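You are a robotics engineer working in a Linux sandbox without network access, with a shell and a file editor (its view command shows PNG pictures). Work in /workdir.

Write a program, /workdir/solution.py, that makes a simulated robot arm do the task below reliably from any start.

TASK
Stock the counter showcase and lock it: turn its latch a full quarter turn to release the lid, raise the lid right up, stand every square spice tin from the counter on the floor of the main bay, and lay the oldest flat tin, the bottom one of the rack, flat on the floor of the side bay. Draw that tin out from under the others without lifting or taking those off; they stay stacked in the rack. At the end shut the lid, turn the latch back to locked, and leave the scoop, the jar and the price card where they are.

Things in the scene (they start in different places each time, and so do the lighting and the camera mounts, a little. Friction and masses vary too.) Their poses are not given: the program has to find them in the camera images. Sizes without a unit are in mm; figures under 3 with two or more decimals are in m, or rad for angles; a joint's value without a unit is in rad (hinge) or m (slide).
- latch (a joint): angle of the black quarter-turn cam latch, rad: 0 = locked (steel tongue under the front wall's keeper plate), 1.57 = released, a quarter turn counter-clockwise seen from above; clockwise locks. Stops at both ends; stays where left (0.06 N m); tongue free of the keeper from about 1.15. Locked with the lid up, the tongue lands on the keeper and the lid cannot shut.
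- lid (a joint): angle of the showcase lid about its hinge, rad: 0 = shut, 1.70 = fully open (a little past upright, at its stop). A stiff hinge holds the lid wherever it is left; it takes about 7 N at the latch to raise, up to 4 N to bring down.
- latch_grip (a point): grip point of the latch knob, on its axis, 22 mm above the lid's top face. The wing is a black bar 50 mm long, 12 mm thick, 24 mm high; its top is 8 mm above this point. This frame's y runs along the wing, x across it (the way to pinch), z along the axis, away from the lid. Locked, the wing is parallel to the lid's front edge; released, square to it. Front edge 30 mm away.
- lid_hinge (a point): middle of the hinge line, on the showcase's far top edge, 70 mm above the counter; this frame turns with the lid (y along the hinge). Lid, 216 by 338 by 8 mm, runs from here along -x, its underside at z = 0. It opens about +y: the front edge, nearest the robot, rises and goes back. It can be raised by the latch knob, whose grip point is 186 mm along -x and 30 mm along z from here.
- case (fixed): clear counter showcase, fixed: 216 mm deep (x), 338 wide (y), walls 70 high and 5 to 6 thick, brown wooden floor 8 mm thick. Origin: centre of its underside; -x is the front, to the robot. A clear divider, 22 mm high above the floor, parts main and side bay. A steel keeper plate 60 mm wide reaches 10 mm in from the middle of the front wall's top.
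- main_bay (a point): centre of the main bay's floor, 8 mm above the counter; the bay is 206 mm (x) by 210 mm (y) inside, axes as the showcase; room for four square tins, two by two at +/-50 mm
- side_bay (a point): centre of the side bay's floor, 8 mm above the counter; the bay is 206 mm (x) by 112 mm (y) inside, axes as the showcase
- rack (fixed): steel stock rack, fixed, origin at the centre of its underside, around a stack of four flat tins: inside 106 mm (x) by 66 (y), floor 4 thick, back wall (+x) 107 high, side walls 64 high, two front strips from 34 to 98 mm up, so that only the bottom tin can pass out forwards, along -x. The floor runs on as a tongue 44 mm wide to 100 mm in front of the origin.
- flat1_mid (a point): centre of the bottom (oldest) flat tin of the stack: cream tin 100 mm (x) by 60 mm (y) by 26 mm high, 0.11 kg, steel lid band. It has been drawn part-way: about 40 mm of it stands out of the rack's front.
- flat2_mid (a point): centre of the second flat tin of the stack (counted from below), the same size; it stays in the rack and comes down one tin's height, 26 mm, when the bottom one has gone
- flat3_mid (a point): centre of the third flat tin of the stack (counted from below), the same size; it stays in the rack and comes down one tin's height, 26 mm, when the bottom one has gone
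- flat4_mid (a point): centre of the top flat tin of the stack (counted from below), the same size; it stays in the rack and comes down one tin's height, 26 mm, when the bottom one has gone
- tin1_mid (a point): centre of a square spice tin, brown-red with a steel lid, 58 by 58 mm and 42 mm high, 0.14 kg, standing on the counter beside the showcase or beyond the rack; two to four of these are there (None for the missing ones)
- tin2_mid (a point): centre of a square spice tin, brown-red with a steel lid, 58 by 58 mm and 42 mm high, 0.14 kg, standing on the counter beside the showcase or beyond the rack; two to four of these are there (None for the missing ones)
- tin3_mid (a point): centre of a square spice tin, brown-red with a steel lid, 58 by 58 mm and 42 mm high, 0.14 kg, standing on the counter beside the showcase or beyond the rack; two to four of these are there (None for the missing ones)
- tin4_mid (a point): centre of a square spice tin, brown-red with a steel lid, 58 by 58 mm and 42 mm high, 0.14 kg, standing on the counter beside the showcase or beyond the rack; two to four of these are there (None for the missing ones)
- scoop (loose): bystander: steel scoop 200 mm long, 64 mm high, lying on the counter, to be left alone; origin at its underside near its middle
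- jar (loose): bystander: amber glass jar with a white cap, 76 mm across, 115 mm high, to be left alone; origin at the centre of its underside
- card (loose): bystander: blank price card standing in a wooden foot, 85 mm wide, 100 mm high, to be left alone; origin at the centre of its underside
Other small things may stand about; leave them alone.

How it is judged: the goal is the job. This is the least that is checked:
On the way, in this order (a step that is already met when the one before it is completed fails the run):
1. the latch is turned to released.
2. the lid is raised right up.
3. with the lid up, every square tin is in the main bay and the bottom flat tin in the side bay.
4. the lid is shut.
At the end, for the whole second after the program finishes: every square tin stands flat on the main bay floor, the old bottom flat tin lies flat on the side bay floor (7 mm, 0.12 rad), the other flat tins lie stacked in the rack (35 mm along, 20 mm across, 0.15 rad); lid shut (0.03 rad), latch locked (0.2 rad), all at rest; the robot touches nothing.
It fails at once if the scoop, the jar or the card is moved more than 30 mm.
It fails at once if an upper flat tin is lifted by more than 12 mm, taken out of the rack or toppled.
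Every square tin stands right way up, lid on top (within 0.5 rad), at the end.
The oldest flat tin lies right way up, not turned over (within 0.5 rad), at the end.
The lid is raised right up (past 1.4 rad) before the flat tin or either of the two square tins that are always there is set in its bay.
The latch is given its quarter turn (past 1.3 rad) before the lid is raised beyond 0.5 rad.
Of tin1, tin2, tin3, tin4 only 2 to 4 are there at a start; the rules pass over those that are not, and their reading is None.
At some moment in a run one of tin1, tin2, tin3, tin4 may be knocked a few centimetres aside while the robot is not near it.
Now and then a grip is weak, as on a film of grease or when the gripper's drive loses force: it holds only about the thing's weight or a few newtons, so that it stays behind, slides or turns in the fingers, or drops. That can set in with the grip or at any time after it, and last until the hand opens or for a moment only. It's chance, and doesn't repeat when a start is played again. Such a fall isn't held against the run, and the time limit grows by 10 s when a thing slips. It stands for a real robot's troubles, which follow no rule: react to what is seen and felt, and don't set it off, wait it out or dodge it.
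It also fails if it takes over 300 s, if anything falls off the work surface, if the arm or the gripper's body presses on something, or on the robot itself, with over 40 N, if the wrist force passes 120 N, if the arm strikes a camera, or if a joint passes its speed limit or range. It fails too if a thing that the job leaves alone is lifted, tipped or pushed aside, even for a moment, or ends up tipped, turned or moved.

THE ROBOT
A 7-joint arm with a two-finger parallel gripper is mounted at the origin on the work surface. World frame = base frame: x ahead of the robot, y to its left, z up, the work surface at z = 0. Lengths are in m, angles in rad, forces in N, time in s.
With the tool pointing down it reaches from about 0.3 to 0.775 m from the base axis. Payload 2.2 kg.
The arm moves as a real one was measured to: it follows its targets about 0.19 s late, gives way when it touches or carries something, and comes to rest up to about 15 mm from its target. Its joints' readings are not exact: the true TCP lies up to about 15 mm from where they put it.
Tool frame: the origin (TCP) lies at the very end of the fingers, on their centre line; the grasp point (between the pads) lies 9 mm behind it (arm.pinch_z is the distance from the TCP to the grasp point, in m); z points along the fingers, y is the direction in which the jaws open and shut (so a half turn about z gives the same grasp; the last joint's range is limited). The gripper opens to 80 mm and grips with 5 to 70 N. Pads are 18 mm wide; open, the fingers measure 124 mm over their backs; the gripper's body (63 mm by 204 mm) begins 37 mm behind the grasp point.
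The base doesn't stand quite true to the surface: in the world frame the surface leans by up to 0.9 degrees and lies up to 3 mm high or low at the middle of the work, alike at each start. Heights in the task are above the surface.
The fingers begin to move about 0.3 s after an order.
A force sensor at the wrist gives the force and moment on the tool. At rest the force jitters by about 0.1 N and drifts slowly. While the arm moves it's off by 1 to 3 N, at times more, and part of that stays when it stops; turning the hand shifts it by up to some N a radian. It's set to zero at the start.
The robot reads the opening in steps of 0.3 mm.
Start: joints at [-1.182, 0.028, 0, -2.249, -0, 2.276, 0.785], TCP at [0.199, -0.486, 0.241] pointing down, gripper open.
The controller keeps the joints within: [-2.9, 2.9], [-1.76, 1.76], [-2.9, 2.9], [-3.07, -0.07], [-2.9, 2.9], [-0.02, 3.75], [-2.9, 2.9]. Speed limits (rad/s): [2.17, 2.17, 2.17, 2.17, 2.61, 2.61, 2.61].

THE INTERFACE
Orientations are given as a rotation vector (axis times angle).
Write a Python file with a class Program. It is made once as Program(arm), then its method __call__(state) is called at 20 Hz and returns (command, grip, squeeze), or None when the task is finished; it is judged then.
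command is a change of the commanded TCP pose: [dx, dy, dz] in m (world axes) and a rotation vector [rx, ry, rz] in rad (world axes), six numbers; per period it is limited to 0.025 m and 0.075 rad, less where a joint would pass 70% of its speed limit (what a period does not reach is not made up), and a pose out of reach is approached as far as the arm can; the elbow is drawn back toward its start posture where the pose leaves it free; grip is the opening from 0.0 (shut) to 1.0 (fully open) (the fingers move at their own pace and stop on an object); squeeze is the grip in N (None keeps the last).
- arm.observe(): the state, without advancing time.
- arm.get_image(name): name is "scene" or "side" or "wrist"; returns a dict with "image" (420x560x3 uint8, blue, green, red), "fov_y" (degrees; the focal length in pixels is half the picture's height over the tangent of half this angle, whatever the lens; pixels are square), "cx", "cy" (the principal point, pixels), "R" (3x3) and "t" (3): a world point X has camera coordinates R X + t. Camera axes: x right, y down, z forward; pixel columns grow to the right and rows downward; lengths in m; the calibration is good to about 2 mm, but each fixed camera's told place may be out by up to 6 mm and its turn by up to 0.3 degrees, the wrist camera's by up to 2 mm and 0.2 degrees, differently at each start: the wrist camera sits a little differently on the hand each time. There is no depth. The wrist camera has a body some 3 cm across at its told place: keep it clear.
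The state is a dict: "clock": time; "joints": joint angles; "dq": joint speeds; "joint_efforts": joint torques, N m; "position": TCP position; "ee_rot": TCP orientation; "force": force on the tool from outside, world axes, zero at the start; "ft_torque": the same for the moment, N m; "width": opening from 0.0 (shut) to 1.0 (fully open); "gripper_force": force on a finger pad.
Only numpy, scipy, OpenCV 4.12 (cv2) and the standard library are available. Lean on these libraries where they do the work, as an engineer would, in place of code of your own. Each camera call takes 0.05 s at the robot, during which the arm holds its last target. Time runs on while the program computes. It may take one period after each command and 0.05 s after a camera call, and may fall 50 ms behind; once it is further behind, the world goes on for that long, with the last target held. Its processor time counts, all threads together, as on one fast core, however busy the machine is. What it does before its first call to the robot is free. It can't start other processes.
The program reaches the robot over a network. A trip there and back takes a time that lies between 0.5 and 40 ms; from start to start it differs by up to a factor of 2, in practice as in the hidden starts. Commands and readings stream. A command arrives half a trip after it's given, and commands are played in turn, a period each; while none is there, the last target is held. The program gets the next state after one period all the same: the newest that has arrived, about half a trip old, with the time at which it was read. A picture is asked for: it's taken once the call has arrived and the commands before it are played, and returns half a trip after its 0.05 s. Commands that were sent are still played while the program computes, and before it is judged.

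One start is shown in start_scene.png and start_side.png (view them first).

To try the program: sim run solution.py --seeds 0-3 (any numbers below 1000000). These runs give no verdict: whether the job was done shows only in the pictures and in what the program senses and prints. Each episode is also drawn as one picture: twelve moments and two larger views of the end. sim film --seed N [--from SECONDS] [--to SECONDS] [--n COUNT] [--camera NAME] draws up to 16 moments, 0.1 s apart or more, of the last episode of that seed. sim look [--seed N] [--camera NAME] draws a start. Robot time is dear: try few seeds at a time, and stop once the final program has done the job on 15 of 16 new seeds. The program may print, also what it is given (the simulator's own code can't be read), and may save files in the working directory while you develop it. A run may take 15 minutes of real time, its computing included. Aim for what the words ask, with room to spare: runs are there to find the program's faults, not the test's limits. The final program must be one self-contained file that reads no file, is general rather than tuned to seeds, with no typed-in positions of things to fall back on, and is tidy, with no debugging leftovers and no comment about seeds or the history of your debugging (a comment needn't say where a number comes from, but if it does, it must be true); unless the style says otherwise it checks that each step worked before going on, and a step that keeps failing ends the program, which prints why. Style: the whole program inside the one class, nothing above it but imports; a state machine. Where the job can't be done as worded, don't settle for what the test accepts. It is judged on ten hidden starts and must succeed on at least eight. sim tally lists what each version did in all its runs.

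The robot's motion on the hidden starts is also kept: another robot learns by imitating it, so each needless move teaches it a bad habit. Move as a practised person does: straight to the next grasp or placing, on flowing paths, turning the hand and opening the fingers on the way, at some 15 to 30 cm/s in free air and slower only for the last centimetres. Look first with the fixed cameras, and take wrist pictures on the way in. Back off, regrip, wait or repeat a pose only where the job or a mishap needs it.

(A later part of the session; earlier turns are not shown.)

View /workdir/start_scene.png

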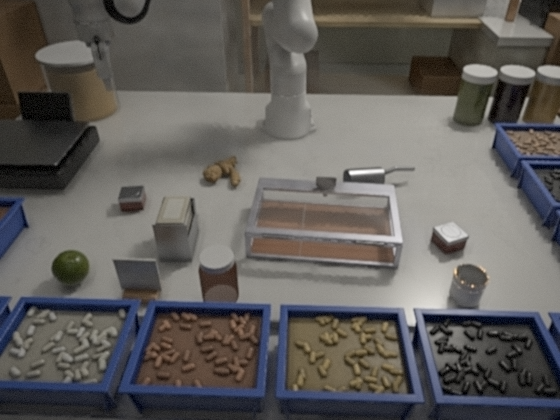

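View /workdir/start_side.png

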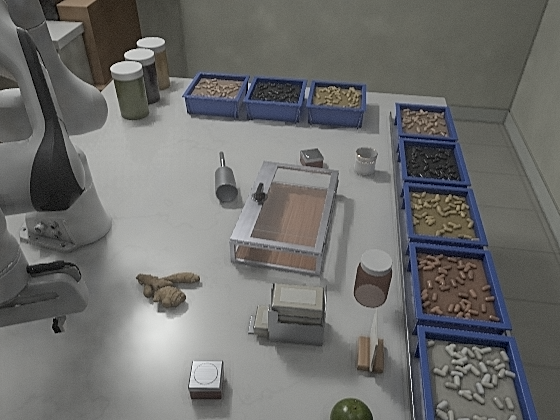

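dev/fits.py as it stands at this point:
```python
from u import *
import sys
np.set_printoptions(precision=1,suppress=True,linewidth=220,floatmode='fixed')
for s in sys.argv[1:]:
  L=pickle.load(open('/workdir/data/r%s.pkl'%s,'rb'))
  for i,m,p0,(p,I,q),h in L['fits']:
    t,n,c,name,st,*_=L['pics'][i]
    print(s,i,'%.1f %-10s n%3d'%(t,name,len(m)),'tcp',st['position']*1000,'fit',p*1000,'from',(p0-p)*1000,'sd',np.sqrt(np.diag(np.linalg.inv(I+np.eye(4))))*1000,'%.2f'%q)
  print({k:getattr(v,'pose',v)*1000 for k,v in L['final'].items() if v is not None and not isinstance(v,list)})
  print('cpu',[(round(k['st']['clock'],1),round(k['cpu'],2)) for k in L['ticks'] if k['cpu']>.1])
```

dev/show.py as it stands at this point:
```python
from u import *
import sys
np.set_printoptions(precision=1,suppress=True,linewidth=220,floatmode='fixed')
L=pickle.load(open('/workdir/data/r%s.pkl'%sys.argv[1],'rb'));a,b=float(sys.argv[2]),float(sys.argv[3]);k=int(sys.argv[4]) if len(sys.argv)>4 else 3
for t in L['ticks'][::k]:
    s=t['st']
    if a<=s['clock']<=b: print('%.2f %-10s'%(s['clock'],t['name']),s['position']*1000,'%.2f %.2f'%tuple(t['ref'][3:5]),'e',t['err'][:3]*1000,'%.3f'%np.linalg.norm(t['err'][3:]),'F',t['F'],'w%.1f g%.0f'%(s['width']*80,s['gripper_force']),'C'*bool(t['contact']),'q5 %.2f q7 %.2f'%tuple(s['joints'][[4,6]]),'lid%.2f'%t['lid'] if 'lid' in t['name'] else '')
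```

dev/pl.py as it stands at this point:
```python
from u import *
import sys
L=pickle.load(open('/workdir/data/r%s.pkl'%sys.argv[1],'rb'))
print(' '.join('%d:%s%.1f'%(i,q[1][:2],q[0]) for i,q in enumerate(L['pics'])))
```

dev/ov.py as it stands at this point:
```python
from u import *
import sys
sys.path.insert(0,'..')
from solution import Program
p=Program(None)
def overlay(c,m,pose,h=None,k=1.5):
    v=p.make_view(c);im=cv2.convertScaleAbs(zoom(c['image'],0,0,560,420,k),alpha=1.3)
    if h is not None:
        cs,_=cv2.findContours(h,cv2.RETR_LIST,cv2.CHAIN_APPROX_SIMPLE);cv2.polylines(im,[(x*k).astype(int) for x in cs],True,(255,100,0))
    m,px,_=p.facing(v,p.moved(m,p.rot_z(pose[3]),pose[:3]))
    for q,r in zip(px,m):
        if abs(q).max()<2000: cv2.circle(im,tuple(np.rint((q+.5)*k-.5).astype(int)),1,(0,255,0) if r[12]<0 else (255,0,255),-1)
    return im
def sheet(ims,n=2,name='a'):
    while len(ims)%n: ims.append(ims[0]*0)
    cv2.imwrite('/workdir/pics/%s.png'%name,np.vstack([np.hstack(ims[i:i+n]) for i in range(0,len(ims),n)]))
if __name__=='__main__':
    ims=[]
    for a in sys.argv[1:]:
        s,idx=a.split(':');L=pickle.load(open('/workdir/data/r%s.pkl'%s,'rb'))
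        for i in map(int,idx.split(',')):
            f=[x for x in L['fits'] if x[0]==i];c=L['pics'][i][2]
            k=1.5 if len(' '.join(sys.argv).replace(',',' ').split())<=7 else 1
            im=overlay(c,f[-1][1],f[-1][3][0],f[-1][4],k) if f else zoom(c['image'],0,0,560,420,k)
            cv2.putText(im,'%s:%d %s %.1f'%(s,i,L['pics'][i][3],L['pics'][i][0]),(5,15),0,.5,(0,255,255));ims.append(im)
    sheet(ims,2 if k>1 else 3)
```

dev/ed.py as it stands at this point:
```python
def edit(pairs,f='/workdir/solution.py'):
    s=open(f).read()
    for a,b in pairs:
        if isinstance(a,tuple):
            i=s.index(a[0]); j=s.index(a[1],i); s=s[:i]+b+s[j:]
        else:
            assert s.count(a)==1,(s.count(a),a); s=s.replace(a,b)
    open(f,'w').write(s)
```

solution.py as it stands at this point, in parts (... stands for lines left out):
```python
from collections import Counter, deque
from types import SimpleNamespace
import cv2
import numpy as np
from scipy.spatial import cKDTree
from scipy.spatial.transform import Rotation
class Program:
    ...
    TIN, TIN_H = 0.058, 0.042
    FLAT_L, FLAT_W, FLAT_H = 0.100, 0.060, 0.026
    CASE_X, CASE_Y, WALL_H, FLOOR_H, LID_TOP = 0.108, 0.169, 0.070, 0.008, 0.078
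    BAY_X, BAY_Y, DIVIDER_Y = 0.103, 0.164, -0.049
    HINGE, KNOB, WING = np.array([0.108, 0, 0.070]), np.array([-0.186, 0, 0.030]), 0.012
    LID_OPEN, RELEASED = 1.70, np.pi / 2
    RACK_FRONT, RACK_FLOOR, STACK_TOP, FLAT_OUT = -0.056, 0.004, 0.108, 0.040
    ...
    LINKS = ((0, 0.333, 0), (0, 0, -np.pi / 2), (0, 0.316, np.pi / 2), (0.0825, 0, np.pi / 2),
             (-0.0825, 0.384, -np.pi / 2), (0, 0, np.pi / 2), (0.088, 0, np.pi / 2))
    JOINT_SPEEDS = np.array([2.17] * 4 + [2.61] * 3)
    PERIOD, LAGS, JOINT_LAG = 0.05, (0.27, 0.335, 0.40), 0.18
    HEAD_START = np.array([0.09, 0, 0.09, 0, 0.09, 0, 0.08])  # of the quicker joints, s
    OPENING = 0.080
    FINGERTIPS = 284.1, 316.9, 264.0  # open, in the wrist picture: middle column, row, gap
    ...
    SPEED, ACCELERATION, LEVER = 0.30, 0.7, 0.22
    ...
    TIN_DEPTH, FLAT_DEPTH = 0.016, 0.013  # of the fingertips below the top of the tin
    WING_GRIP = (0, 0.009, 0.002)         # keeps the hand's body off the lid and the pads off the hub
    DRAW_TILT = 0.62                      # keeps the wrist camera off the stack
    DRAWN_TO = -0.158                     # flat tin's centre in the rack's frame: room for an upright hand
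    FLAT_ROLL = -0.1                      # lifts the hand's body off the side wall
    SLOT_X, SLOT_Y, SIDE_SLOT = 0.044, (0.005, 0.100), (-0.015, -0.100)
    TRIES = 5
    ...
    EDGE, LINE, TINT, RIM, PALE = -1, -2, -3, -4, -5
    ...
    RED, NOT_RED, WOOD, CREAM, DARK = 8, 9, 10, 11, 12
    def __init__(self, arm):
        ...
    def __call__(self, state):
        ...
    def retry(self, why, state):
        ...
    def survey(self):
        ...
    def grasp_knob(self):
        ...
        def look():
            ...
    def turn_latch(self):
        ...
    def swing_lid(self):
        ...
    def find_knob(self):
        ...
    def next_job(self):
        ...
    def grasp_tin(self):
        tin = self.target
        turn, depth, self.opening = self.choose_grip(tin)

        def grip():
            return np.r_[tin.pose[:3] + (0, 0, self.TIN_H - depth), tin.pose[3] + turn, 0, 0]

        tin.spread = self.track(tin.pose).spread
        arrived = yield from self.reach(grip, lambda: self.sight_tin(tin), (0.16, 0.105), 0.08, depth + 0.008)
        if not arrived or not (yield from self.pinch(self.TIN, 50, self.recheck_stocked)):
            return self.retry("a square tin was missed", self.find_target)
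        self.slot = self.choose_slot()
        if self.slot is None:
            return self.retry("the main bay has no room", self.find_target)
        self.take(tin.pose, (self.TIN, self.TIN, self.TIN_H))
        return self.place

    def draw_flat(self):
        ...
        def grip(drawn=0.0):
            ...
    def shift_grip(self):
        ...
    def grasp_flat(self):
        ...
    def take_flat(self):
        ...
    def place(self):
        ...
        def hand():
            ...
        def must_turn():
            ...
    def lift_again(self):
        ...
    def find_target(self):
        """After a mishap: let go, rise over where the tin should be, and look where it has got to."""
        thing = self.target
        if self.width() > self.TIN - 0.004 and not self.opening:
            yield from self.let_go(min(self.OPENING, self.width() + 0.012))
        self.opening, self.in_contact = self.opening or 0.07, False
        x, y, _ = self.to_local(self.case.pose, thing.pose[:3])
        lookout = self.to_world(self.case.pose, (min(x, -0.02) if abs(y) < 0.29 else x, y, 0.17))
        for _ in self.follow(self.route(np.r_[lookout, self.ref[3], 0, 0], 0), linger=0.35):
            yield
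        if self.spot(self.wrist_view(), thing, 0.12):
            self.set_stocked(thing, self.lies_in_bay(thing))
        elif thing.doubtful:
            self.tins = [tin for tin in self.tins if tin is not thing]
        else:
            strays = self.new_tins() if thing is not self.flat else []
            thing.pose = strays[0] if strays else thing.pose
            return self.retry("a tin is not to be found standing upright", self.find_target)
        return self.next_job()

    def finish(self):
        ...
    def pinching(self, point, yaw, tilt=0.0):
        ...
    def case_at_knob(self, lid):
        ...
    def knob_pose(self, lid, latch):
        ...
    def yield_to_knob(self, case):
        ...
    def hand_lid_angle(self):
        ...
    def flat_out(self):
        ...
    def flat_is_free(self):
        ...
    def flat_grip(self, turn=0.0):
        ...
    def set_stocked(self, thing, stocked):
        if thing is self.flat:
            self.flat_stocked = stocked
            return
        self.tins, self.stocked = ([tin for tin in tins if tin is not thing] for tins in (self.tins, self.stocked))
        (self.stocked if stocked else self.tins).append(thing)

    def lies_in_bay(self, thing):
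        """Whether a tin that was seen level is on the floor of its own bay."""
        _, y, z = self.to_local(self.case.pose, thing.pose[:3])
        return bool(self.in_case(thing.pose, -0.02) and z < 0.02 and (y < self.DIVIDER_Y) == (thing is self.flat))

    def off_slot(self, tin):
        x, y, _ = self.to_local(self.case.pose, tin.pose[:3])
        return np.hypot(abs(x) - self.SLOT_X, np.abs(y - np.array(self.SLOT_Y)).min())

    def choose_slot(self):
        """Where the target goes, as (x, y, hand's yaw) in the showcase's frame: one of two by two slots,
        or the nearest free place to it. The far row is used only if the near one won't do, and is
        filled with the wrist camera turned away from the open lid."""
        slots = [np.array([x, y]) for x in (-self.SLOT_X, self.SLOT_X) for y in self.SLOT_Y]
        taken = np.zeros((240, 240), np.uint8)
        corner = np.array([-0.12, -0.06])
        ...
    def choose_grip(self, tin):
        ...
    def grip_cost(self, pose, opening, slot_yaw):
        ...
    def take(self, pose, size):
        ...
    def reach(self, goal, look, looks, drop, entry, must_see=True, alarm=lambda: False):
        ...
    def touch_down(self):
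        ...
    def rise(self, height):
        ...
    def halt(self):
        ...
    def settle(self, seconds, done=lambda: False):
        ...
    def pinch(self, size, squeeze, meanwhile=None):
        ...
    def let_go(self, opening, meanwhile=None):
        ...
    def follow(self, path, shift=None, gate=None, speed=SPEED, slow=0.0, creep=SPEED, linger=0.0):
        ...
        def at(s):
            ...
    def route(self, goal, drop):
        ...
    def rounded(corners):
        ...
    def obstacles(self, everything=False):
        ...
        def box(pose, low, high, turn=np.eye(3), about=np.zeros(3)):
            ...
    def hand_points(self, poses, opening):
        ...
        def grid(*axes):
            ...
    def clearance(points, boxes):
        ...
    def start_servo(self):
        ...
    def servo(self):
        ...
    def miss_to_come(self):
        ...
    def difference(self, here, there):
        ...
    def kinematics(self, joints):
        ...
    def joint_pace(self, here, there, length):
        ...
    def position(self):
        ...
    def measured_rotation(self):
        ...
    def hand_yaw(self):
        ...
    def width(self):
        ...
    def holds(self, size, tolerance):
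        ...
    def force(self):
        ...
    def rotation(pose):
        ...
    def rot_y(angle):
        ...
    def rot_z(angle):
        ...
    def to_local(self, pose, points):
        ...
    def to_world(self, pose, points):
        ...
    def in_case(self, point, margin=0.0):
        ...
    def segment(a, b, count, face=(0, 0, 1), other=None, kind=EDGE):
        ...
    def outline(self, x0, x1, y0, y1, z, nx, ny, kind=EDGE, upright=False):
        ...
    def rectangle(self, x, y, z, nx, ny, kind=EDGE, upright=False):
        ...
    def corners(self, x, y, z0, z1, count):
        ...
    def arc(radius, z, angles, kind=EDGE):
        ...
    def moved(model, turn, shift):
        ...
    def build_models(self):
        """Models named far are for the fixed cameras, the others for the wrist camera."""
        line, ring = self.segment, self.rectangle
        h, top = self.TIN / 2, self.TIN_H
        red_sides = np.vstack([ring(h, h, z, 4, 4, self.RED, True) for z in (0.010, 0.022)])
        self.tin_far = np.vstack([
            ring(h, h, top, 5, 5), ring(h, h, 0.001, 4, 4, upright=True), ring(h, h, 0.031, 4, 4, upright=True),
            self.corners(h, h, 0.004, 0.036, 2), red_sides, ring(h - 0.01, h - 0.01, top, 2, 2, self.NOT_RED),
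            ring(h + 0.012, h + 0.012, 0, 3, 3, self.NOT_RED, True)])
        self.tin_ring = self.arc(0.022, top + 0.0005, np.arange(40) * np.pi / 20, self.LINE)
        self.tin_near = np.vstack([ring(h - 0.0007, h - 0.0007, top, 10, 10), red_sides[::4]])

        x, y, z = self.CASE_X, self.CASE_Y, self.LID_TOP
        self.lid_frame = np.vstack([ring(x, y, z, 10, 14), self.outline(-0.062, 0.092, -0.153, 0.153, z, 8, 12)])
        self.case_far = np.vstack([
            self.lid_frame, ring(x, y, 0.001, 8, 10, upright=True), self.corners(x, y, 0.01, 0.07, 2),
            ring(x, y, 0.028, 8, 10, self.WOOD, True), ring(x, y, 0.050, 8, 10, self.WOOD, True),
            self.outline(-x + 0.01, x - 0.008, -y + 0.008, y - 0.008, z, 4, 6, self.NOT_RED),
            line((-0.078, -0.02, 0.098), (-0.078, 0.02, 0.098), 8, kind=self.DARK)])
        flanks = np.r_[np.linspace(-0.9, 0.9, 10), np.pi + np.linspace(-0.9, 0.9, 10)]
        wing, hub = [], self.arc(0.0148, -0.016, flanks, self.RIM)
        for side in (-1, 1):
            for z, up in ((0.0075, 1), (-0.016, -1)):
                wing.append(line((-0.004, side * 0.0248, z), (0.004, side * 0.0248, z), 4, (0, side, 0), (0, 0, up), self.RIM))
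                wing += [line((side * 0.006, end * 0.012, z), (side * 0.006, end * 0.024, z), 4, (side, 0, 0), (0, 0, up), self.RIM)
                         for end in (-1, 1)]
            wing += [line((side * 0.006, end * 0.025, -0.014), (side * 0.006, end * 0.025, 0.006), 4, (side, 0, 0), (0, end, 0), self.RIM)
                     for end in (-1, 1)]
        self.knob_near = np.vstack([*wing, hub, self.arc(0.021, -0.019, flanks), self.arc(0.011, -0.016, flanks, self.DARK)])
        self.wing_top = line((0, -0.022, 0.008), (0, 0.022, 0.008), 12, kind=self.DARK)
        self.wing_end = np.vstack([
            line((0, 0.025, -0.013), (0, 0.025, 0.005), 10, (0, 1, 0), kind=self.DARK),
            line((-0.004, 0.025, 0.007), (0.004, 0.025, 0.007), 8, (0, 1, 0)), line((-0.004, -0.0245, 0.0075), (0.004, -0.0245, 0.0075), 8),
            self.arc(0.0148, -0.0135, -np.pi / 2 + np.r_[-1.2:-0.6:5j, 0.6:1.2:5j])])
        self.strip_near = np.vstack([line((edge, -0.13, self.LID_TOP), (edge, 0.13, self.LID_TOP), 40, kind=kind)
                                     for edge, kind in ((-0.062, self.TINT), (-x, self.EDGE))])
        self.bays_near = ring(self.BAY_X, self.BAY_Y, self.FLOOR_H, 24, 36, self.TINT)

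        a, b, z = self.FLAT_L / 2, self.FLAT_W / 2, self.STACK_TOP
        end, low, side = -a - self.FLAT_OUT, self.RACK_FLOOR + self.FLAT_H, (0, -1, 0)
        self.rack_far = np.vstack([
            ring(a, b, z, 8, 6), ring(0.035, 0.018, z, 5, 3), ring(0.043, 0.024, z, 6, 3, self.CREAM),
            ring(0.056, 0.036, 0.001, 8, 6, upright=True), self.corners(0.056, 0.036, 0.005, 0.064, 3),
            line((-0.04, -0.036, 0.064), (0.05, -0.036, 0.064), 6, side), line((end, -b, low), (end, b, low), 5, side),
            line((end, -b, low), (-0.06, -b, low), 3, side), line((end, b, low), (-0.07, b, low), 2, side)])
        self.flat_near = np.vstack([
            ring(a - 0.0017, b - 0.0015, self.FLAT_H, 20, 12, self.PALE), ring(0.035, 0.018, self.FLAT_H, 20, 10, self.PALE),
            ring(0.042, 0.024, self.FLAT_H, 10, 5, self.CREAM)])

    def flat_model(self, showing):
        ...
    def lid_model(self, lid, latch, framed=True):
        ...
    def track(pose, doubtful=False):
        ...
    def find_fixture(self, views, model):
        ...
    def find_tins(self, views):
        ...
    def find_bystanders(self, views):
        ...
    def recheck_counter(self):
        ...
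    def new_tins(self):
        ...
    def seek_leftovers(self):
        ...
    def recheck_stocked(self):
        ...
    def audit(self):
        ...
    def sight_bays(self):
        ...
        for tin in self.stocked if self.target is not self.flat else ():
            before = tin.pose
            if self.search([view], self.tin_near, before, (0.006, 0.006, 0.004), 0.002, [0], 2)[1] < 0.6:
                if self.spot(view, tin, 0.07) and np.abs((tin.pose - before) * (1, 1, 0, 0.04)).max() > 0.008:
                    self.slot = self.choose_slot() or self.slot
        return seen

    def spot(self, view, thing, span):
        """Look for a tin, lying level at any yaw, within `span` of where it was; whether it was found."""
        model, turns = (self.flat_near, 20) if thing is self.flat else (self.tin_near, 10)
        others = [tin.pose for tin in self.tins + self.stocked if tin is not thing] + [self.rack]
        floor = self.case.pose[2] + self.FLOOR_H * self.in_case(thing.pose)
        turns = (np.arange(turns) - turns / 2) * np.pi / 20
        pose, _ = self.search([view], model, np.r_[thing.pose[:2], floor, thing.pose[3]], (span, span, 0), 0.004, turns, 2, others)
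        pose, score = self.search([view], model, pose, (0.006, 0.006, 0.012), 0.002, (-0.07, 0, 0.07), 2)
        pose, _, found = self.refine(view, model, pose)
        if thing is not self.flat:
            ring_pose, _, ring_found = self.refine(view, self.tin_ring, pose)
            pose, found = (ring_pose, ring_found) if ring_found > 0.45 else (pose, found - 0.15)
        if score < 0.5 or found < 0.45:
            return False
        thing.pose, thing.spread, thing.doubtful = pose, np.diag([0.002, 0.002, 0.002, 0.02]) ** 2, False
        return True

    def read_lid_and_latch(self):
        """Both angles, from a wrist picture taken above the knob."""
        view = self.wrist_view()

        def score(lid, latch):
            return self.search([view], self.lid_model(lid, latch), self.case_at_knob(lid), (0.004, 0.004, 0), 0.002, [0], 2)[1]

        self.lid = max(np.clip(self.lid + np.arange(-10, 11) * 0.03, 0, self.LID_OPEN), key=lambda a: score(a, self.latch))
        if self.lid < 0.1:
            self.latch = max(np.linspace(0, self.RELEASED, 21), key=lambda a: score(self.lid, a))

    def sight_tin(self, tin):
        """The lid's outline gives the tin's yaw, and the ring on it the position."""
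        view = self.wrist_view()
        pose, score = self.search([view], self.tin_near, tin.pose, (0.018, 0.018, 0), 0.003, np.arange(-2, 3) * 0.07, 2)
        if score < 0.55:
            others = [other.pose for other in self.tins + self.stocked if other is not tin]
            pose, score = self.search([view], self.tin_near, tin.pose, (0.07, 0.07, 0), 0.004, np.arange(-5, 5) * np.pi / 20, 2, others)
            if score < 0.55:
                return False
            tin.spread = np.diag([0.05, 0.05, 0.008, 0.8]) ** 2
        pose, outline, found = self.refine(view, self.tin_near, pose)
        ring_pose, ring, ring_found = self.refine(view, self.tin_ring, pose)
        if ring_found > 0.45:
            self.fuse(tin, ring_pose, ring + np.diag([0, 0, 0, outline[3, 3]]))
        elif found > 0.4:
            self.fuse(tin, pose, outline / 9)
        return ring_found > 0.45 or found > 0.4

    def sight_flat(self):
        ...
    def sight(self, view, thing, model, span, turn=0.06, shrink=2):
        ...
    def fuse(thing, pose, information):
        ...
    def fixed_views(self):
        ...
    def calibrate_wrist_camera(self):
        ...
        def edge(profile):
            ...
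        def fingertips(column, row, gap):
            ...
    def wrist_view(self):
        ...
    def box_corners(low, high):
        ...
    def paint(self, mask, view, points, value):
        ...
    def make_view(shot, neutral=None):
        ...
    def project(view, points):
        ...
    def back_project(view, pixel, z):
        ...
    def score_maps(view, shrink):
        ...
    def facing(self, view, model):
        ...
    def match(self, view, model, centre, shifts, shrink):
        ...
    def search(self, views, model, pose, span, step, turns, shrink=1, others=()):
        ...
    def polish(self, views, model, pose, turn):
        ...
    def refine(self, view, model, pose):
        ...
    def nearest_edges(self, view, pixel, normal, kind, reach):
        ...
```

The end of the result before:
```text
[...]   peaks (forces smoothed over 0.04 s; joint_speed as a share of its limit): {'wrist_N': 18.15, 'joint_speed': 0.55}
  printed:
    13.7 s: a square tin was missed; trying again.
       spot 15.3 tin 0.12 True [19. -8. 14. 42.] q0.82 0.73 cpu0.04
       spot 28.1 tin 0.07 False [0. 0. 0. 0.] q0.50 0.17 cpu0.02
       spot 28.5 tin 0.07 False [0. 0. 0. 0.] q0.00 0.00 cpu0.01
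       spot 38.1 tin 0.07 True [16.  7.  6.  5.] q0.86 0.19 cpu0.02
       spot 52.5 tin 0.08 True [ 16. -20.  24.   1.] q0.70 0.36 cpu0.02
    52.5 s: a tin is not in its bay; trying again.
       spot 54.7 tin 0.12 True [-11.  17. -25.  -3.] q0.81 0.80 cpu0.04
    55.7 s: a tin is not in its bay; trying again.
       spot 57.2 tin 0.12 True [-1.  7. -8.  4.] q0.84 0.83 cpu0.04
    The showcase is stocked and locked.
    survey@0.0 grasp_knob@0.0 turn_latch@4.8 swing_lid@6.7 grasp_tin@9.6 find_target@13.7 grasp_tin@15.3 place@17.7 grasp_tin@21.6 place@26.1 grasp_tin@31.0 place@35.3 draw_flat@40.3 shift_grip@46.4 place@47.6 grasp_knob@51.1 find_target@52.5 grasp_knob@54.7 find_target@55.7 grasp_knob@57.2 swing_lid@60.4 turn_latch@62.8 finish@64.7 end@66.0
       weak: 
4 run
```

```bash
cd /workdir/dev; python3 fits.py 11 | grep -E " (1[1-6]|38|5[25])\.[0-9] "; python3 fits.py 8 | grep -E " (5[56])\.[0-9] "; python3 show.py 11 11.8 14.2 2
```

```text
11 10 15.3 find_target n 48 tcp [528.9 391.9 174.6] fit [ 585.1  383.7   20.8 1292.6] from [  0.9  -0.8  -1.9 -42.2] sd [0.6 0.2 0.9 8.4] 0.82
11 10 15.3 find_target n 40 tcp [528.9 391.9 174.6] fit [ 589.4  382.8   13.8 1292.6] from [-4.3  0.9  7.0  0.0] sd [   0.8    0.3    1.3 1000.0] 0.73
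11 11 15.4 grasp_tin  n 48 tcp [529.1 393.1 174.8] fit [ 584.9  383.7   20.9 1293.8] from [ 4.5 -0.9 -7.1 -1.1] sd [0.6 0.2 0.9 8.3] 0.82
11 11 15.4 grasp_tin  n 40 tcp [529.1 393.1 174.8] fit [ 589.4  382.7   13.7 1293.8] from [-4.5  1.0  7.2 -0.0] sd [   0.8    0.3    1.3 1000.0] 0.73
11 12 16.3 grasp_tin  n 48 tcp [575.4 382.3 145.5] fit [ 582.2  383.6   17.9 1295.0] from [ 4.2 -0.9 -4.2 -1.3] sd [0.3 0.2 0.8 7.8] 0.55
11 12 16.3 grasp_tin  n 40 tcp [575.4 382.3 145.5] fit [ 588.5  382.1   10.5 1295.0] from [-6.3  1.5  7.4 -0.0] sd [   0.4    0.2    0.9 1000.0] 0.71
11 20 28.1 place      n 40 tcp [479.2 -13.7 145.2] fit [ 542.1  116.5   13.3 3039.7] from [-0.0  3.1 -5.4  0.0] sd [   0.4    1.1    1.9 1000.0] 0.17
11 21 28.5 place      n 48 tcp [480.4  56.2 147.9] fit [ 600.0  189.3   12.6 3131.0] from [0.0 0.0 0.0 0.0] sd [1000.0 1000.0 1000.0 1000.0] 0.00
11 21 28.5 place      n 40 tcp [480.4  56.2 147.9] fit [ 600.0  189.3   12.6 3131.0] from [0.0 0.0 0.0 0.0] sd [1000.0 1000.0 1000.0 1000.0] 0.00
11 27 38.1 place      n120 tcp [485.1 134.4 191.1] fit [525.7 100.5   3.4 -84.9] from [  4.0  -1.5   5.6 -14.7] sd [0.7 0.3 0.4 5.5] 0.55
11 27 38.1 place      n 48 tcp [485.1 134.4 191.1] fit [ 603.7  204.0   23.8 3066.5] from [ 0.3  3.3 -9.6 -5.4] sd [ 0.2  0.6  1.5 10.8] 0.86
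11 27 38.1 place      n 40 tcp [485.1 134.4 191.1] fit [ 606.4  208.4    9.7 3066.5] from [-2.7 -4.4 14.2  0.0] sd [   0.7    2.5    7.2 1000.0] 0.19
11 28 38.3 place      n120 tcp [488.0 183.0 158.3] fit [526.6 101.2   4.9 -73.3] from [  1.2   0.1  -0.6 -14.0] sd [448.3 329.1 831.0   3.8] 0.81
11 29 42.5 draw_flat  n 55 tcp [ 507.0 -132.7  123.3] fit [ 556.5 -213.3   16.7  -82.3] from [-0.4 -1.5 -7.9 27.6] sd [0.2 0.7 1.7 8.9] 0.62
11 36 52.3 grasp_knob n154 tcp [533.9  33.5 254.3] fit [ 507.1   -1.3   19.6 -100.3] from [ 1.5  1.4  3.7 17.0] sd [0.4 0.2 1.1 6.7] 0.52
11 36 52.3 grasp_knob n 48 tcp [533.9  33.5 254.3] fit [507.3 183.7  37.5 -80.2] from [ -5.6   6.4 -12.2  -1.0] sd [ 0.6  0.8  1.5 10.6] 0.70
11 36 52.3 grasp_knob n 40 tcp [533.9  33.5 254.3] fit [517.0 168.7  67.2 -80.2] from [ -9.7  15.0 -29.6  -0.0] sd [   0.9    1.2    2.1 1000.0] 0.36
11 37 54.7 find_target n 40 tcp [506.1 183.9 185.5] fit [496.2 200.3  12.9 -83.5] from [ 3.4 -0.4  6.8  0.0] sd [   0.5    0.2    1.3 1000.0] 0.80
11 38 55.5 grasp_knob n 48 tcp [547.2 151.2 255.8] fit [ 500.3  105.5   26.6 -125.7] from [-1.8  0.6 -3.3 11.5] sd [ 0.9  0.4  1.9 12.3] 0.68
11 38 55.5 grasp_knob n 40 tcp [547.2 151.2 255.8] fit [ 495.5  104.2   17.0 -125.7] from [4.7 1.3 9.6 0.0] sd [   1.2    0.4    2.8 1000.0] 0.58
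11 38 55.5 grasp_knob n 48 tcp [547.2 151.2 255.8] fit [ 608.5  197.7   26.2 3063.5] from [-0.8  0.3 -2.9  2.9] sd [0.2 0.3 1.4 9.2] 0.85
11 38 55.5 grasp_knob n 40 tcp [547.2 151.2 255.8] fit [ 609.2  198.9   18.5 3063.5] from [-0.7 -1.3  7.7 -0.0] sd [   0.4    0.6    2.7 1000.0] 0.40
8 34 52.1 place      n120 tcp [498.1 -49.1 130.4] fit [531.3 120.1   8.1  62.4] from [-0.5 -0.6  0.4  6.3] sd [542.2  55.1 838.4   7.3] 0.89
8 35 55.9 grasp_knob n154 tcp [555.9  54.5 262.5] fit [531.7   9.8  21.4  51.2] from [ 1.6  1.7  5.3 16.7] sd [0.4 0.3 1.2 5.9] 0.54
8 35 55.9 grasp_knob n 48 tcp [555.9  54.5 262.5] fit [496.7 200.8  24.2  51.0] from [-0.6 -0.0 -1.6  5.4] sd [ 0.8  0.8  1.8 12.1] 0.72
8 35 55.9 grasp_knob n 40 tcp [555.9  54.5 262.5] fit [507.6 192.5  43.4  51.0] from [-10.9   8.3 -19.1  -0.0] sd [   1.4    1.2    3.0 1000.0] 0.36
8 35 55.9 grasp_knob n 48 tcp [555.9  54.5 262.5] fit [501.1 114.8  24.0  70.8] from [  0.4  -1.5   2.7 -30.7] sd [ 1.0  0.4  2.0 12.3] 0.63
8 35 55.9 grasp_knob n 40 tcp [555.9  54.5 262.5] fit [513.1 109.8  48.1  70.8] from [-12.0   5.0 -24.1   0.0] sd [   1.3    0.5    2.7 1000.0] 0.39
8 35 55.9 grasp_knob n 48 tcp [555.9  54.5 262.5] fit [ 585.4  111.4   29.4 3249.5] from [ -2.6  -0.0  -4.7 -22.2] sd [ 0.5  0.5  2.4 14.2] 0.32
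8 35 55.9 grasp_knob n 40 tcp [555.9  54.5 262.5] fit [ 588.6  109.4   42.3 3249.5] from [ -3.3   1.9 -13.0   0.0] sd [   0.7    0.5    3.1 1000.0] 0.28
11.81 grasp_tin  [571.1 276.1 283.4] 2.19 0.00 e [ 3.2  2.3 -3.4] 0.017 F [ 0.2 -0.2  0.7] w80.0 g0  q5 -0.08 q7 -0.44 
11.91 grasp_tin  [567.1 289.0 278.0] 2.32 0.00 e [ 4.9  3.4 -2.9] 0.014 F [-1.1 -0.2  0.1] w80.0 g0  q5 -0.09 q7 -0.55 
12.01 grasp_tin  [564.7 302.2 271.6] 2.45 0.00 e [ 6.1  4.3 -1.6] 0.011 F [0.0 0.4 0.2] w80.0 g0  q5 -0.11 q7 -0.65 
12.11 grasp_tin  [564.1 315.8 264.5] 2.58 0.00 e [6.3 4.6 0.1] 0.010 F [0.2 0.0 0.5] w80.0 g0  q5 -0.12 q7 -0.76 
12.21 grasp_tin  [564.6 329.8 255.0] 2.69 0.00 e [5.7 4.5 2.1] 0.009 F [ 0.3  0.0 -0.5] w80.0 g0  q5 -0.13 q7 -0.87 
12.31 grasp_tin  [565.5 343.9 241.5] 2.76 0.00 e [4.7 4.2 4.6] 0.011 F [ 0.1 -0.7 -0.2] w80.0 g0  q5 -0.15 q7 -0.98 
12.41 grasp_tin  [566.3 357.3 222.7] 2.80 0.00 e [3.8 3.9 7.9] 0.016 F [0.2 0.6 0.3] w80.0 g0  q5 -0.17 q7 -1.07 
12.51 grasp_tin  [566.3 369.3 198.2] 2.82 0.00 e [ 3.8  3.6 10.9] 0.024 F [-0.3 -0.8 -0.4] w80.0 g0  q5 -0.18 q7 -1.15 
12.68 grasp_tin  [564.5 384.1 151.4] 2.82 0.00 e [ 5.5  2.1 11.3] 0.030 F [ 0.2 -0.2 -1.6] w80.0 g0  q5 -0.21 q7 -1.25 
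12.78 grasp_tin  [564.0 387.6 131.9] 2.82 0.00 e [6.1 1.7 6.5] 0.029 F [ 0.2  0.3 -0.7] w80.0 g0  q5 -0.22 q7 -1.27 
12.97 grasp_tin  [565.9 390.0 110.3] 2.82 0.00 e [ 4.1  0.8 -0.5] 0.012 F [ 0.3 -0.1 -0.1] w80.0 g0  q5 -0.22 q7 -1.31 
13.07 grasp_tin  [566.3 390.7 101.8] 2.82 0.00 e [ 3.7  0.1 -3.1] 0.017 F [-0.5 -0.0  0.4] w80.0 g0  q5 -0.22 q7 -1.32 
13.17 grasp_tin  [567.2 391.1  94.4] 2.82 0.00 e [ 2.8 -0.2 -7.8] 0.020 F [ 0.3 -0.1  0.9] w80.0 g0  q5 -0.22 q7 -1.32 
13.27 grasp_tin  [568.2 390.9  85.3] 2.82 0.00 e [ 1.9  0.0 -6.1] 0.021 F [-0.0 -0.3  0.7] w80.0 g0  q5 -0.22 q7 -1.33 
13.44 grasp_tin  [569.0 390.1  66.3] 2.82 0.00 e [ 1.0  0.8 -2.4] 0.023 F [ 0.4 -0.2 -0.7] w80.0 g0  q5 -0.22 q7 -1.33 
13.71 find_target [570.5 390.1  54.5] 2.82 0.00 e [-0.5  0.7 -4.0] 0.027 F [ 0.0 -0.3 -0.3] w80.0 g0  q5 -0.22 q7 -1.33 
13.81 find_target [571.6 390.3  55.3] 2.82 0.00 e [-1.6  0.5 -5.2] 0.028 F [-0.2 -0.0  0.0] w80.0 g0  q5 -0.22 q7 -1.33 
13.91 find_target [572.6 390.3  55.8] 2.82 0.00 e [-2.6  0.6 -5.5] 0.028 F [ 0.4 -0.3 -0.1] w80.0 g0  q5 -0.22 q7 -1.33 
14.01 find_target [573.7 391.0  57.0] 2.82 0.00 e [-3.7 -0.2 -5.1] 0.022 F [ 0.2  0.1 -0.3] w80.0 g0  q5 -0.21 q7 -1.33 
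14.11 find_target [575.6 392.9  62.0] 2.82 0.00 e [-5.6 -2.0 -4.2] 0.019 F [-0.3  0.2 -1.1] w80.0 g0  q5 -0.20 q7 -1.33
```

```bash
cd /workdir/dev; python3 pl.py 11; python3 ov.py 11:5,6,9,12,36 8:35
```

View /workdir/pics/a.png

```text
0:sc0.0 1:si0.0 2:wr0.0 3:wr3.0 4:wr3.3 5:wr12.6 6:wr12.8 7:wr13.3 8:wr13.4 9:wr13.6 10:wr15.3 11:wr15.4 12:wr16.3 13:wr18.6 14:wr18.9 15:sc21.3 16:wr24.2 17:wr24.6 18:sc25.6 19:si25.6 20:wr28.1 21:wr28.5 22:sc30.6 23:wr33.3 24:wr33.7 25:sc34.7 26:si34.7 27:wr38.1 28:wr38.3 29:wr42.5 30:wr42.8 31:wr46.4 32:wr48.7 33:wr48.9 34:sc50.8 35:si50.8 36:wr52.3 37:wr54.7 38:wr55.5 39:wr57.2 40:wr58.8 41:wr66.0 42:sc66.0 43:si66.0
```

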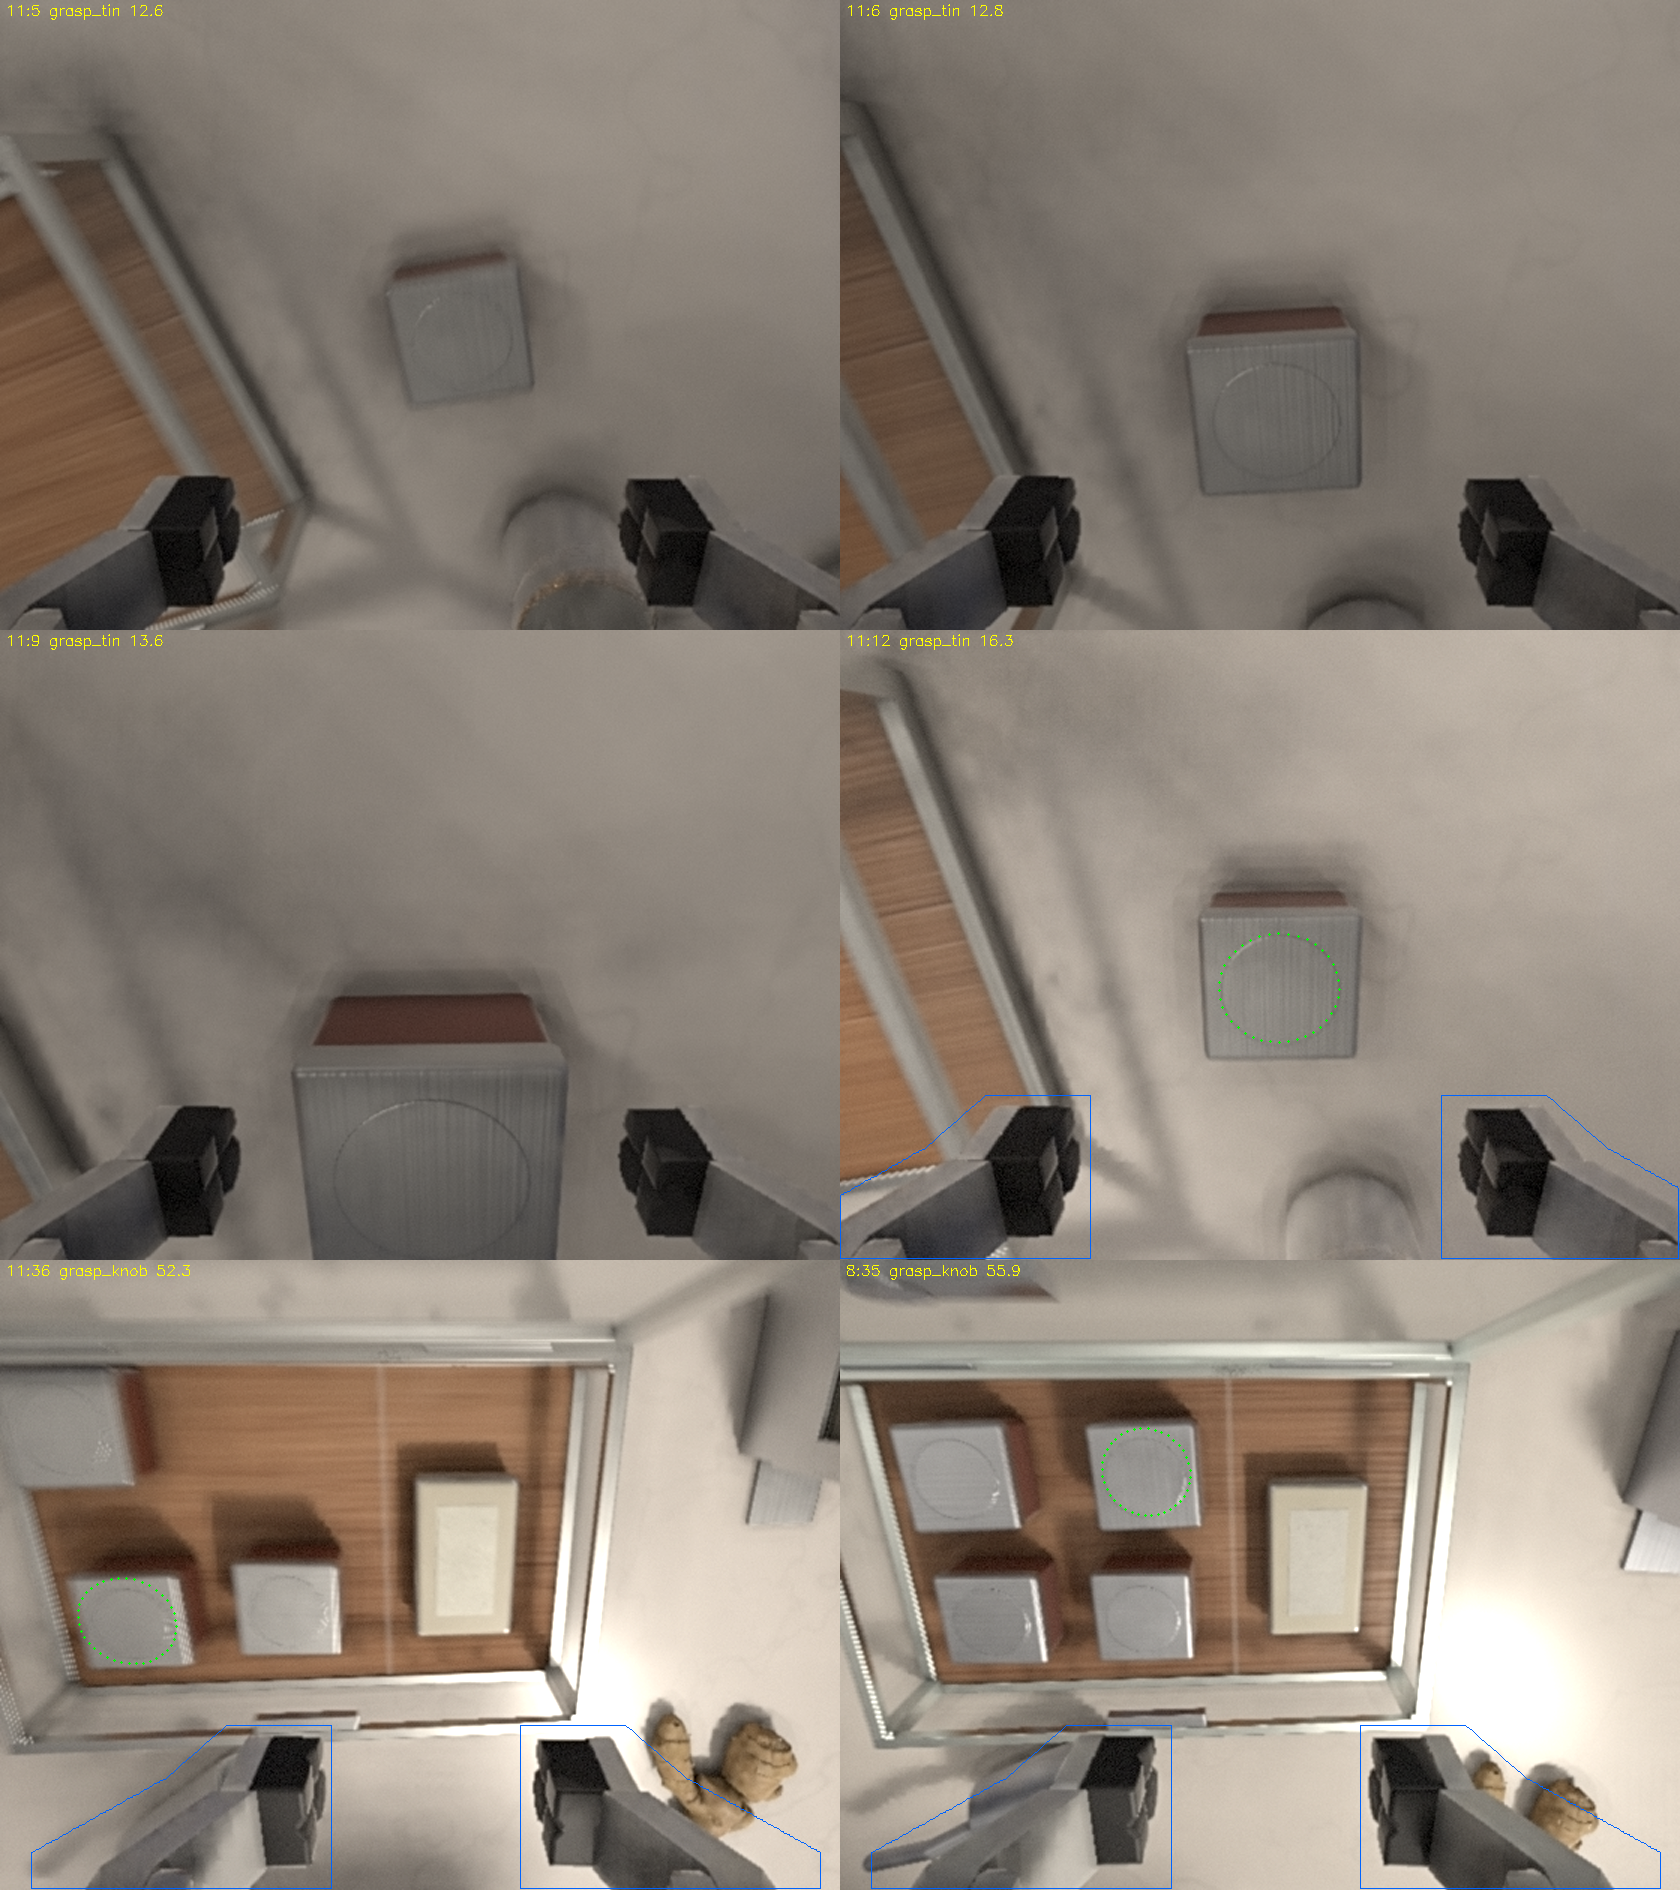

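```bash
cd /workdir/dev; cat > m8.py <<'E'
from ov import *
import sys
np.set_printoptions(precision=1,suppress=True,linewidth=220,floatmode='fixed')
def model(zb=.031,e=.0007,eb=0.0003):
    h=.029;parts=[]
    for k in range(4):
        side=np.vstack([p.segment((h-e,-h,.042),(h-e,h,.042),10,(-1,0,.35)),p.segment((h-eb,-h,zb),(h-eb,h,zb),10,(1,0,-.05)),p.segment((h,-.02,.018),(h,.02,.018),3,(1,0,-.05),kind=p.RED)])
        parts.append(p.moved(side,p.rot_z(k*np.pi/2),0))
    return np.vstack(parts)
D=[]
for s in range(2,12):
    L=pickle.load(open('/workdir/data/r%d.pkl'%s,'rb'));neutral=p.make_view(L['pics'][2][2]).typical
    for i,m,p0,(pp,I,q),h in L['fits']:
        if len(m)==40 and q>.65 and L['pics'][i][1]=='wrist':
            v=p.make_view(L['pics'][i][2],neutral);v.hidden=h if L['pics'][i][3] in('grasp_tin',) else h*0;D.append((s,i,L['pics'][i][3],v,pp))
print(len(D))
for name,m in [('old',p.tin_near)]+[('%g %g'%(zb,e),model(zb,e)) for zb in(.030,.032,.034) for e in (0,.0007)]:
    R=[]
    for s,i,n,v,pp in D:
        a,sc=p.search([v],m,pp+(.0015,.0015,0.002,.03),(.009,.009,.006),.003,[0],2)
        b,I,q=p.refine(v,m,a)
        f=p.search([v],m,pp,(.07,.07,0),.004,np.arange(-5,5)*np.pi/20,2,[pp])[1] if name in('old','0.032 0.0007') and n=='grasp_tin' else np.nan
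        R.append([sc,q,(b-pp)[2]*1000,np.hypot(*(b-pp)[:2])*1000,f])
    R=np.array(R);print(name,'score',np.percentile(R[:,0],[0,5,50])*100,'q',np.percentile(R[:,1],[0,5,50])*100,'dz',np.percentile(R[:,2],[0,5,50,95,100]),'dxy',np.percentile(R[:,3],[50,95,100]),'false',np.sort(R[~np.isnan(R[:,4]),4])[::-1][:12]*100)
E
python3 m8.py
```

```text
75
old score [67.6 72.4 89.2] q [31.2 41.9 75.4] dz [-6.7 -6.1  0.2  9.3 15.8] dxy [ 1.6  7.2 10.0] false [42.5 40.5 38.5 38.1 36.6 36.6 36.3 35.9 35.4 35.3 35.2 35.0]
0.03 0 score [70.2 76.0 89.8] q [26.1 39.6 74.6] dz [-28.5 -17.3  -3.5   1.1   9.2] dxy [ 1.5  9.9 21.3] false []
0.03 0.0007 score [68.8 76.8 89.8] q [35.9 55.0 78.2] dz [-24.8 -12.8   0.3   5.9  15.8] dxy [ 1.6 10.4 19.4] false []
0.032 0 score [71.8 76.3 89.2] q [26.7 37.8 75.9] dz [-24.2 -13.0  -3.1   2.5   9.1] dxy [ 1.6  8.5 17.9] false []
0.032 0.0007 score [70.4 77.1 90.4] q [36.1 48.0 74.3] dz [-20.5 -16.1   0.8   6.9  15.7] dxy [ 2.1 10.6 15.9] false [48.7 41.7 41.5 41.4 40.6 40.5 39.3 37.1 37.1 36.7 36.3 36.0]
0.034 0 score [68.3 76.2 90.6] q [30.9 37.9 74.1] dz [-20.4 -17.0  -3.1   3.6  10.5] dxy [ 2.2  9.7 14.7] false []
0.034 0.0007 score [70.1 77.1 89.9] q [25.7 43.3 75.9] dz [-16.4 -13.4   0.9   7.7  15.7] dxy [ 2.5 11.0 12.7] false []
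```

```bash
cd /workdir/dev; cat > e7.py <<'E'
from ed import edit
edit([
(("    def spot(self, view, thing, span):","    def read_lid_and_latch(self):"),'''    def spot(self, view, thing, span, storeys=1):
        """Look for a tin, right way up at any yaw, within `span` of where it was; whether it was found."""
        model, turns = (self.flat_near, 20) if thing is self.flat else (self.tin_near, 10)
        turns = (np.arange(turns) - turns / 2) * np.pi / 20
        floor = self.case.pose[2] + self.FLOOR_H * self.in_case(thing.pose)
        for storey in range(storeys):
            others = [self.rack] + [tin.pose for tin in self.tins + self.stocked if tin is not thing and not storey]
            start = np.r_[thing.pose[:2], floor + storey * self.TIN_H, thing.pose[3]]
            pose, _ = self.search([view], model, start, (span, span, 0), 0.004, turns, 2, others)
            pose, score = self.search([view], model, pose, (0.008, 0.008, 0.01), 0.002, (-0.07, 0, 0.07), 2)
            lid_up = thing is self.flat or self.match(view, self.tin_lid, pose[:3], np.zeros((1, 3)), 2)[0] > 0.7
            if score > 0.58 and lid_up:
                fitted, _, found = self.refine(view, model if thing is self.flat else self.tin_ring, pose)
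                thing.pose, thing.doubtful = fitted if found > 0.6 else pose, False
                thing.spread = np.diag([0.002, 0.002, 0.002, 0.02]) ** 2
                return True
        return False

'''),
("self.spot(self.wrist_view(), thing, 0.12)","self.spot(self.wrist_view(), thing, 0.12, storeys=2)"),
("""        self.tin_near = np.vstack([ring(h - 0.0007, h - 0.0007, top, 10, 10), red_sides[::4]])
""","""        self.tin_near = np.vstack([ring(h - 0.0007, h - 0.0007, top, 10, 10), red_sides[::4]])
        self.tin_lid = self.arc(0.017, top, np.arange(12) * np.pi / 6, self.NOT_RED)
"""),
("""(0.018, 0.018, 0), 0.003, np.arange(-2, 3) * 0.07, 2)
        if score < 0.55:
""","""(0.018, 0.018, 0.009), 0.003, np.arange(-2, 3) * 0.07, 2)
        if score < 0.58:
"""),
("""np.arange(-5, 5) * np.pi / 20, 2, others)
            if score < 0.55:
""","""np.arange(-5, 5) * np.pi / 20, 2, others)
            pose, score = self.search([view], self.tin_near, pose, (0.008, 0.008, 0.01), 0.002, (-0.07, 0, 0.07), 2)
            if score < 0.55:
"""),
("""        tin.spread = self.track(tin.pose).spread
        arrived""","""        tin.pose[2], tin.spread = tin.pose[2] or self.case.pose[2], self.track(tin.pose).spread
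        arrived"""),
(("    def lies_in_bay(self, thing):","    def off_slot(self, tin):"),'''    def lies_in_bay(self, thing):
        """Whether a tin is on the floor of its own bay, and not propped on a wall, the divider or another tin."""
        half = (self.FLAT_L / 2, self.FLAT_W / 2) if thing is self.flat else (self.TIN / 2, self.TIN / 2)
        corners = self.box_corners((-1, -1, 0), (1, 1, 0)) * (*half, 0)
        x, y, z = self.to_local(self.case.pose, self.to_world(thing.pose, corners)).T
        low, high = (-self.BAY_Y, self.DIVIDER_Y) if thing is self.flat else (self.DIVIDER_Y, self.BAY_Y)
        overhang = max(np.abs(x).max() - self.BAY_X, low - y.min(), y.max() - high)
        gaps = [np.hypot(*(tin.pose - thing.pose)[:2]) for tin in self.stocked if tin is not thing]
        return bool(overhang < 0.012 and z[0] < 0.032 and min(gaps, default=1) > 0.05)

'''),
])
E
python3 e7.py
cat > m9.py <<'E'
from ov import *
from types import SimpleNamespace as NS
import copy
np.set_printoptions(precision=0,suppress=True,linewidth=220,floatmode='fixed')
S=p.search;log=[]
def srch(*a):
    r=S(*a);log.append(r[1]);return r
p.search=srch
for s in range(2,12):
    L=pickle.load(open('/workdir/data/r%d.pkl'%s,'rb'));F=L['final'];neutral=p.make_view(L['pics'][2][2]).typical
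    i=[i for i,q in enumerate(L['pics']) if q[3]=='grasp_knob' and q[0]>20][0]
    v=p.make_view(L['pics'][i][2],neutral)
    p.case,p.rack,p.flat,p.stocked,p.tins=F['case'],F['rack'],F['flat'],F['stocked'],[];o=''
    for t in [*p.stocked,p.flat]:
        a=t.pose.copy();u=p.project(v,t.pose[:3]+(0,0,.042))[0]
        r=p.spot(v,t,.08);o+=' | u%.0f %s %.2f lid%.2f %s %s'%(u,r,log[-1],p.match(v,p.tin_lid,t.pose[:3],np.zeros((1,3)),2)[0],p.to_local(p.case.pose,t.pose[:3])*1000,p.lies_in_bay(t))
    print(s,o)
E
python3 m9.py
```

```text
2  | u17 True 0.89 lid0.73 [46. 94. -1.] True | u153 True 1.27 lid1.00 [53. -3.  7.] True | u168 True 1.20 lid1.00 [-42.  -1.   4.] True | u42 True 1.12 lid1.00 [-43.  96.   2.] True | u301 True 0.96 lid1.00 [  -9. -105.   16.] True
3  | u27 True 0.83 lid1.00 [-38.  95.   4.] True | u114 True 0.99 lid1.00 [-50.  33.   4.] True | u291 True 0.98 lid1.00 [  -9. -105.   13.] True
4  | u158 True 1.23 lid1.00 [-43.   1.  -1.] True | u29 True 0.95 lid1.00 [-38.  89.   2.] True | u-16 False 0.70 lid0.47 [ 51. 100.   7.] True | u295 True 0.87 lid1.00 [ -10. -107.    7.] True
5  | u2 False 0.79 lid0.60 [49. 97. -2.] True | u145 True 1.29 lid1.00 [52. -3.  7.] True | u184 True 1.26 lid1.00 [-23. -22.   5.] True | u33 True 1.05 lid1.00 [-36.  94.  -2.] True | u294 True 0.95 lid1.00 [ -10. -105.   14.] True
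6  | u42 True 1.00 lid1.00 [-32. 129.   1.] True | u196 True 1.28 lid1.00 [-40.  -4.   6.] True | u312 True 0.83 lid1.00 [  -7. -107.   16.] True
7  | u129 True 1.16 lid1.00 [ 6. 60.  5.] True | u202 True 1.26 lid1.00 [-34.  -1.  10.] True | u107 True 0.90 lid1.00 [-64.  91.   0.] True | u319 True 0.96 lid1.00 [  -7. -107.   15.] True
8  | u76 True 1.22 lid1.00 [52. 95.  6.] True | u202 True 1.26 lid1.00 [-31.  -2.  16.] True | u102 True 1.22 lid1.00 [-28.  84.  18.] True | u198 True 1.26 lid1.00 [51. -8. 10.] True | u322 True 0.91 lid1.00 [  -5. -107.   18.] True
9  | u49 True 1.13 lid1.00 [ 51. 101.   5.] True | u74 True 1.10 lid1.00 [-39. 102.   0.] True | u151 True 0.93 lid1.00 [-75.  40.   0.] True | u309 True 0.97 lid1.00 [  -6. -104.   15.] True
10  | u89 True 1.23 lid1.00 [ 5. 94.  3.] True | u206 True 1.30 lid1.00 [-44.  -3.   2.] True | u320 True 0.90 lid1.00 [  -5. -106.   18.] True
11  | u193 True 1.28 lid1.00 [-26.  -3.  16.] True | u82 True 1.17 lid1.00 [-30.  83.  16.] True | u32 True 0.88 lid1.00 [76. 96. 18.] True | u313 True 0.93 lid1.00 [  -5. -107.   16.] True
```

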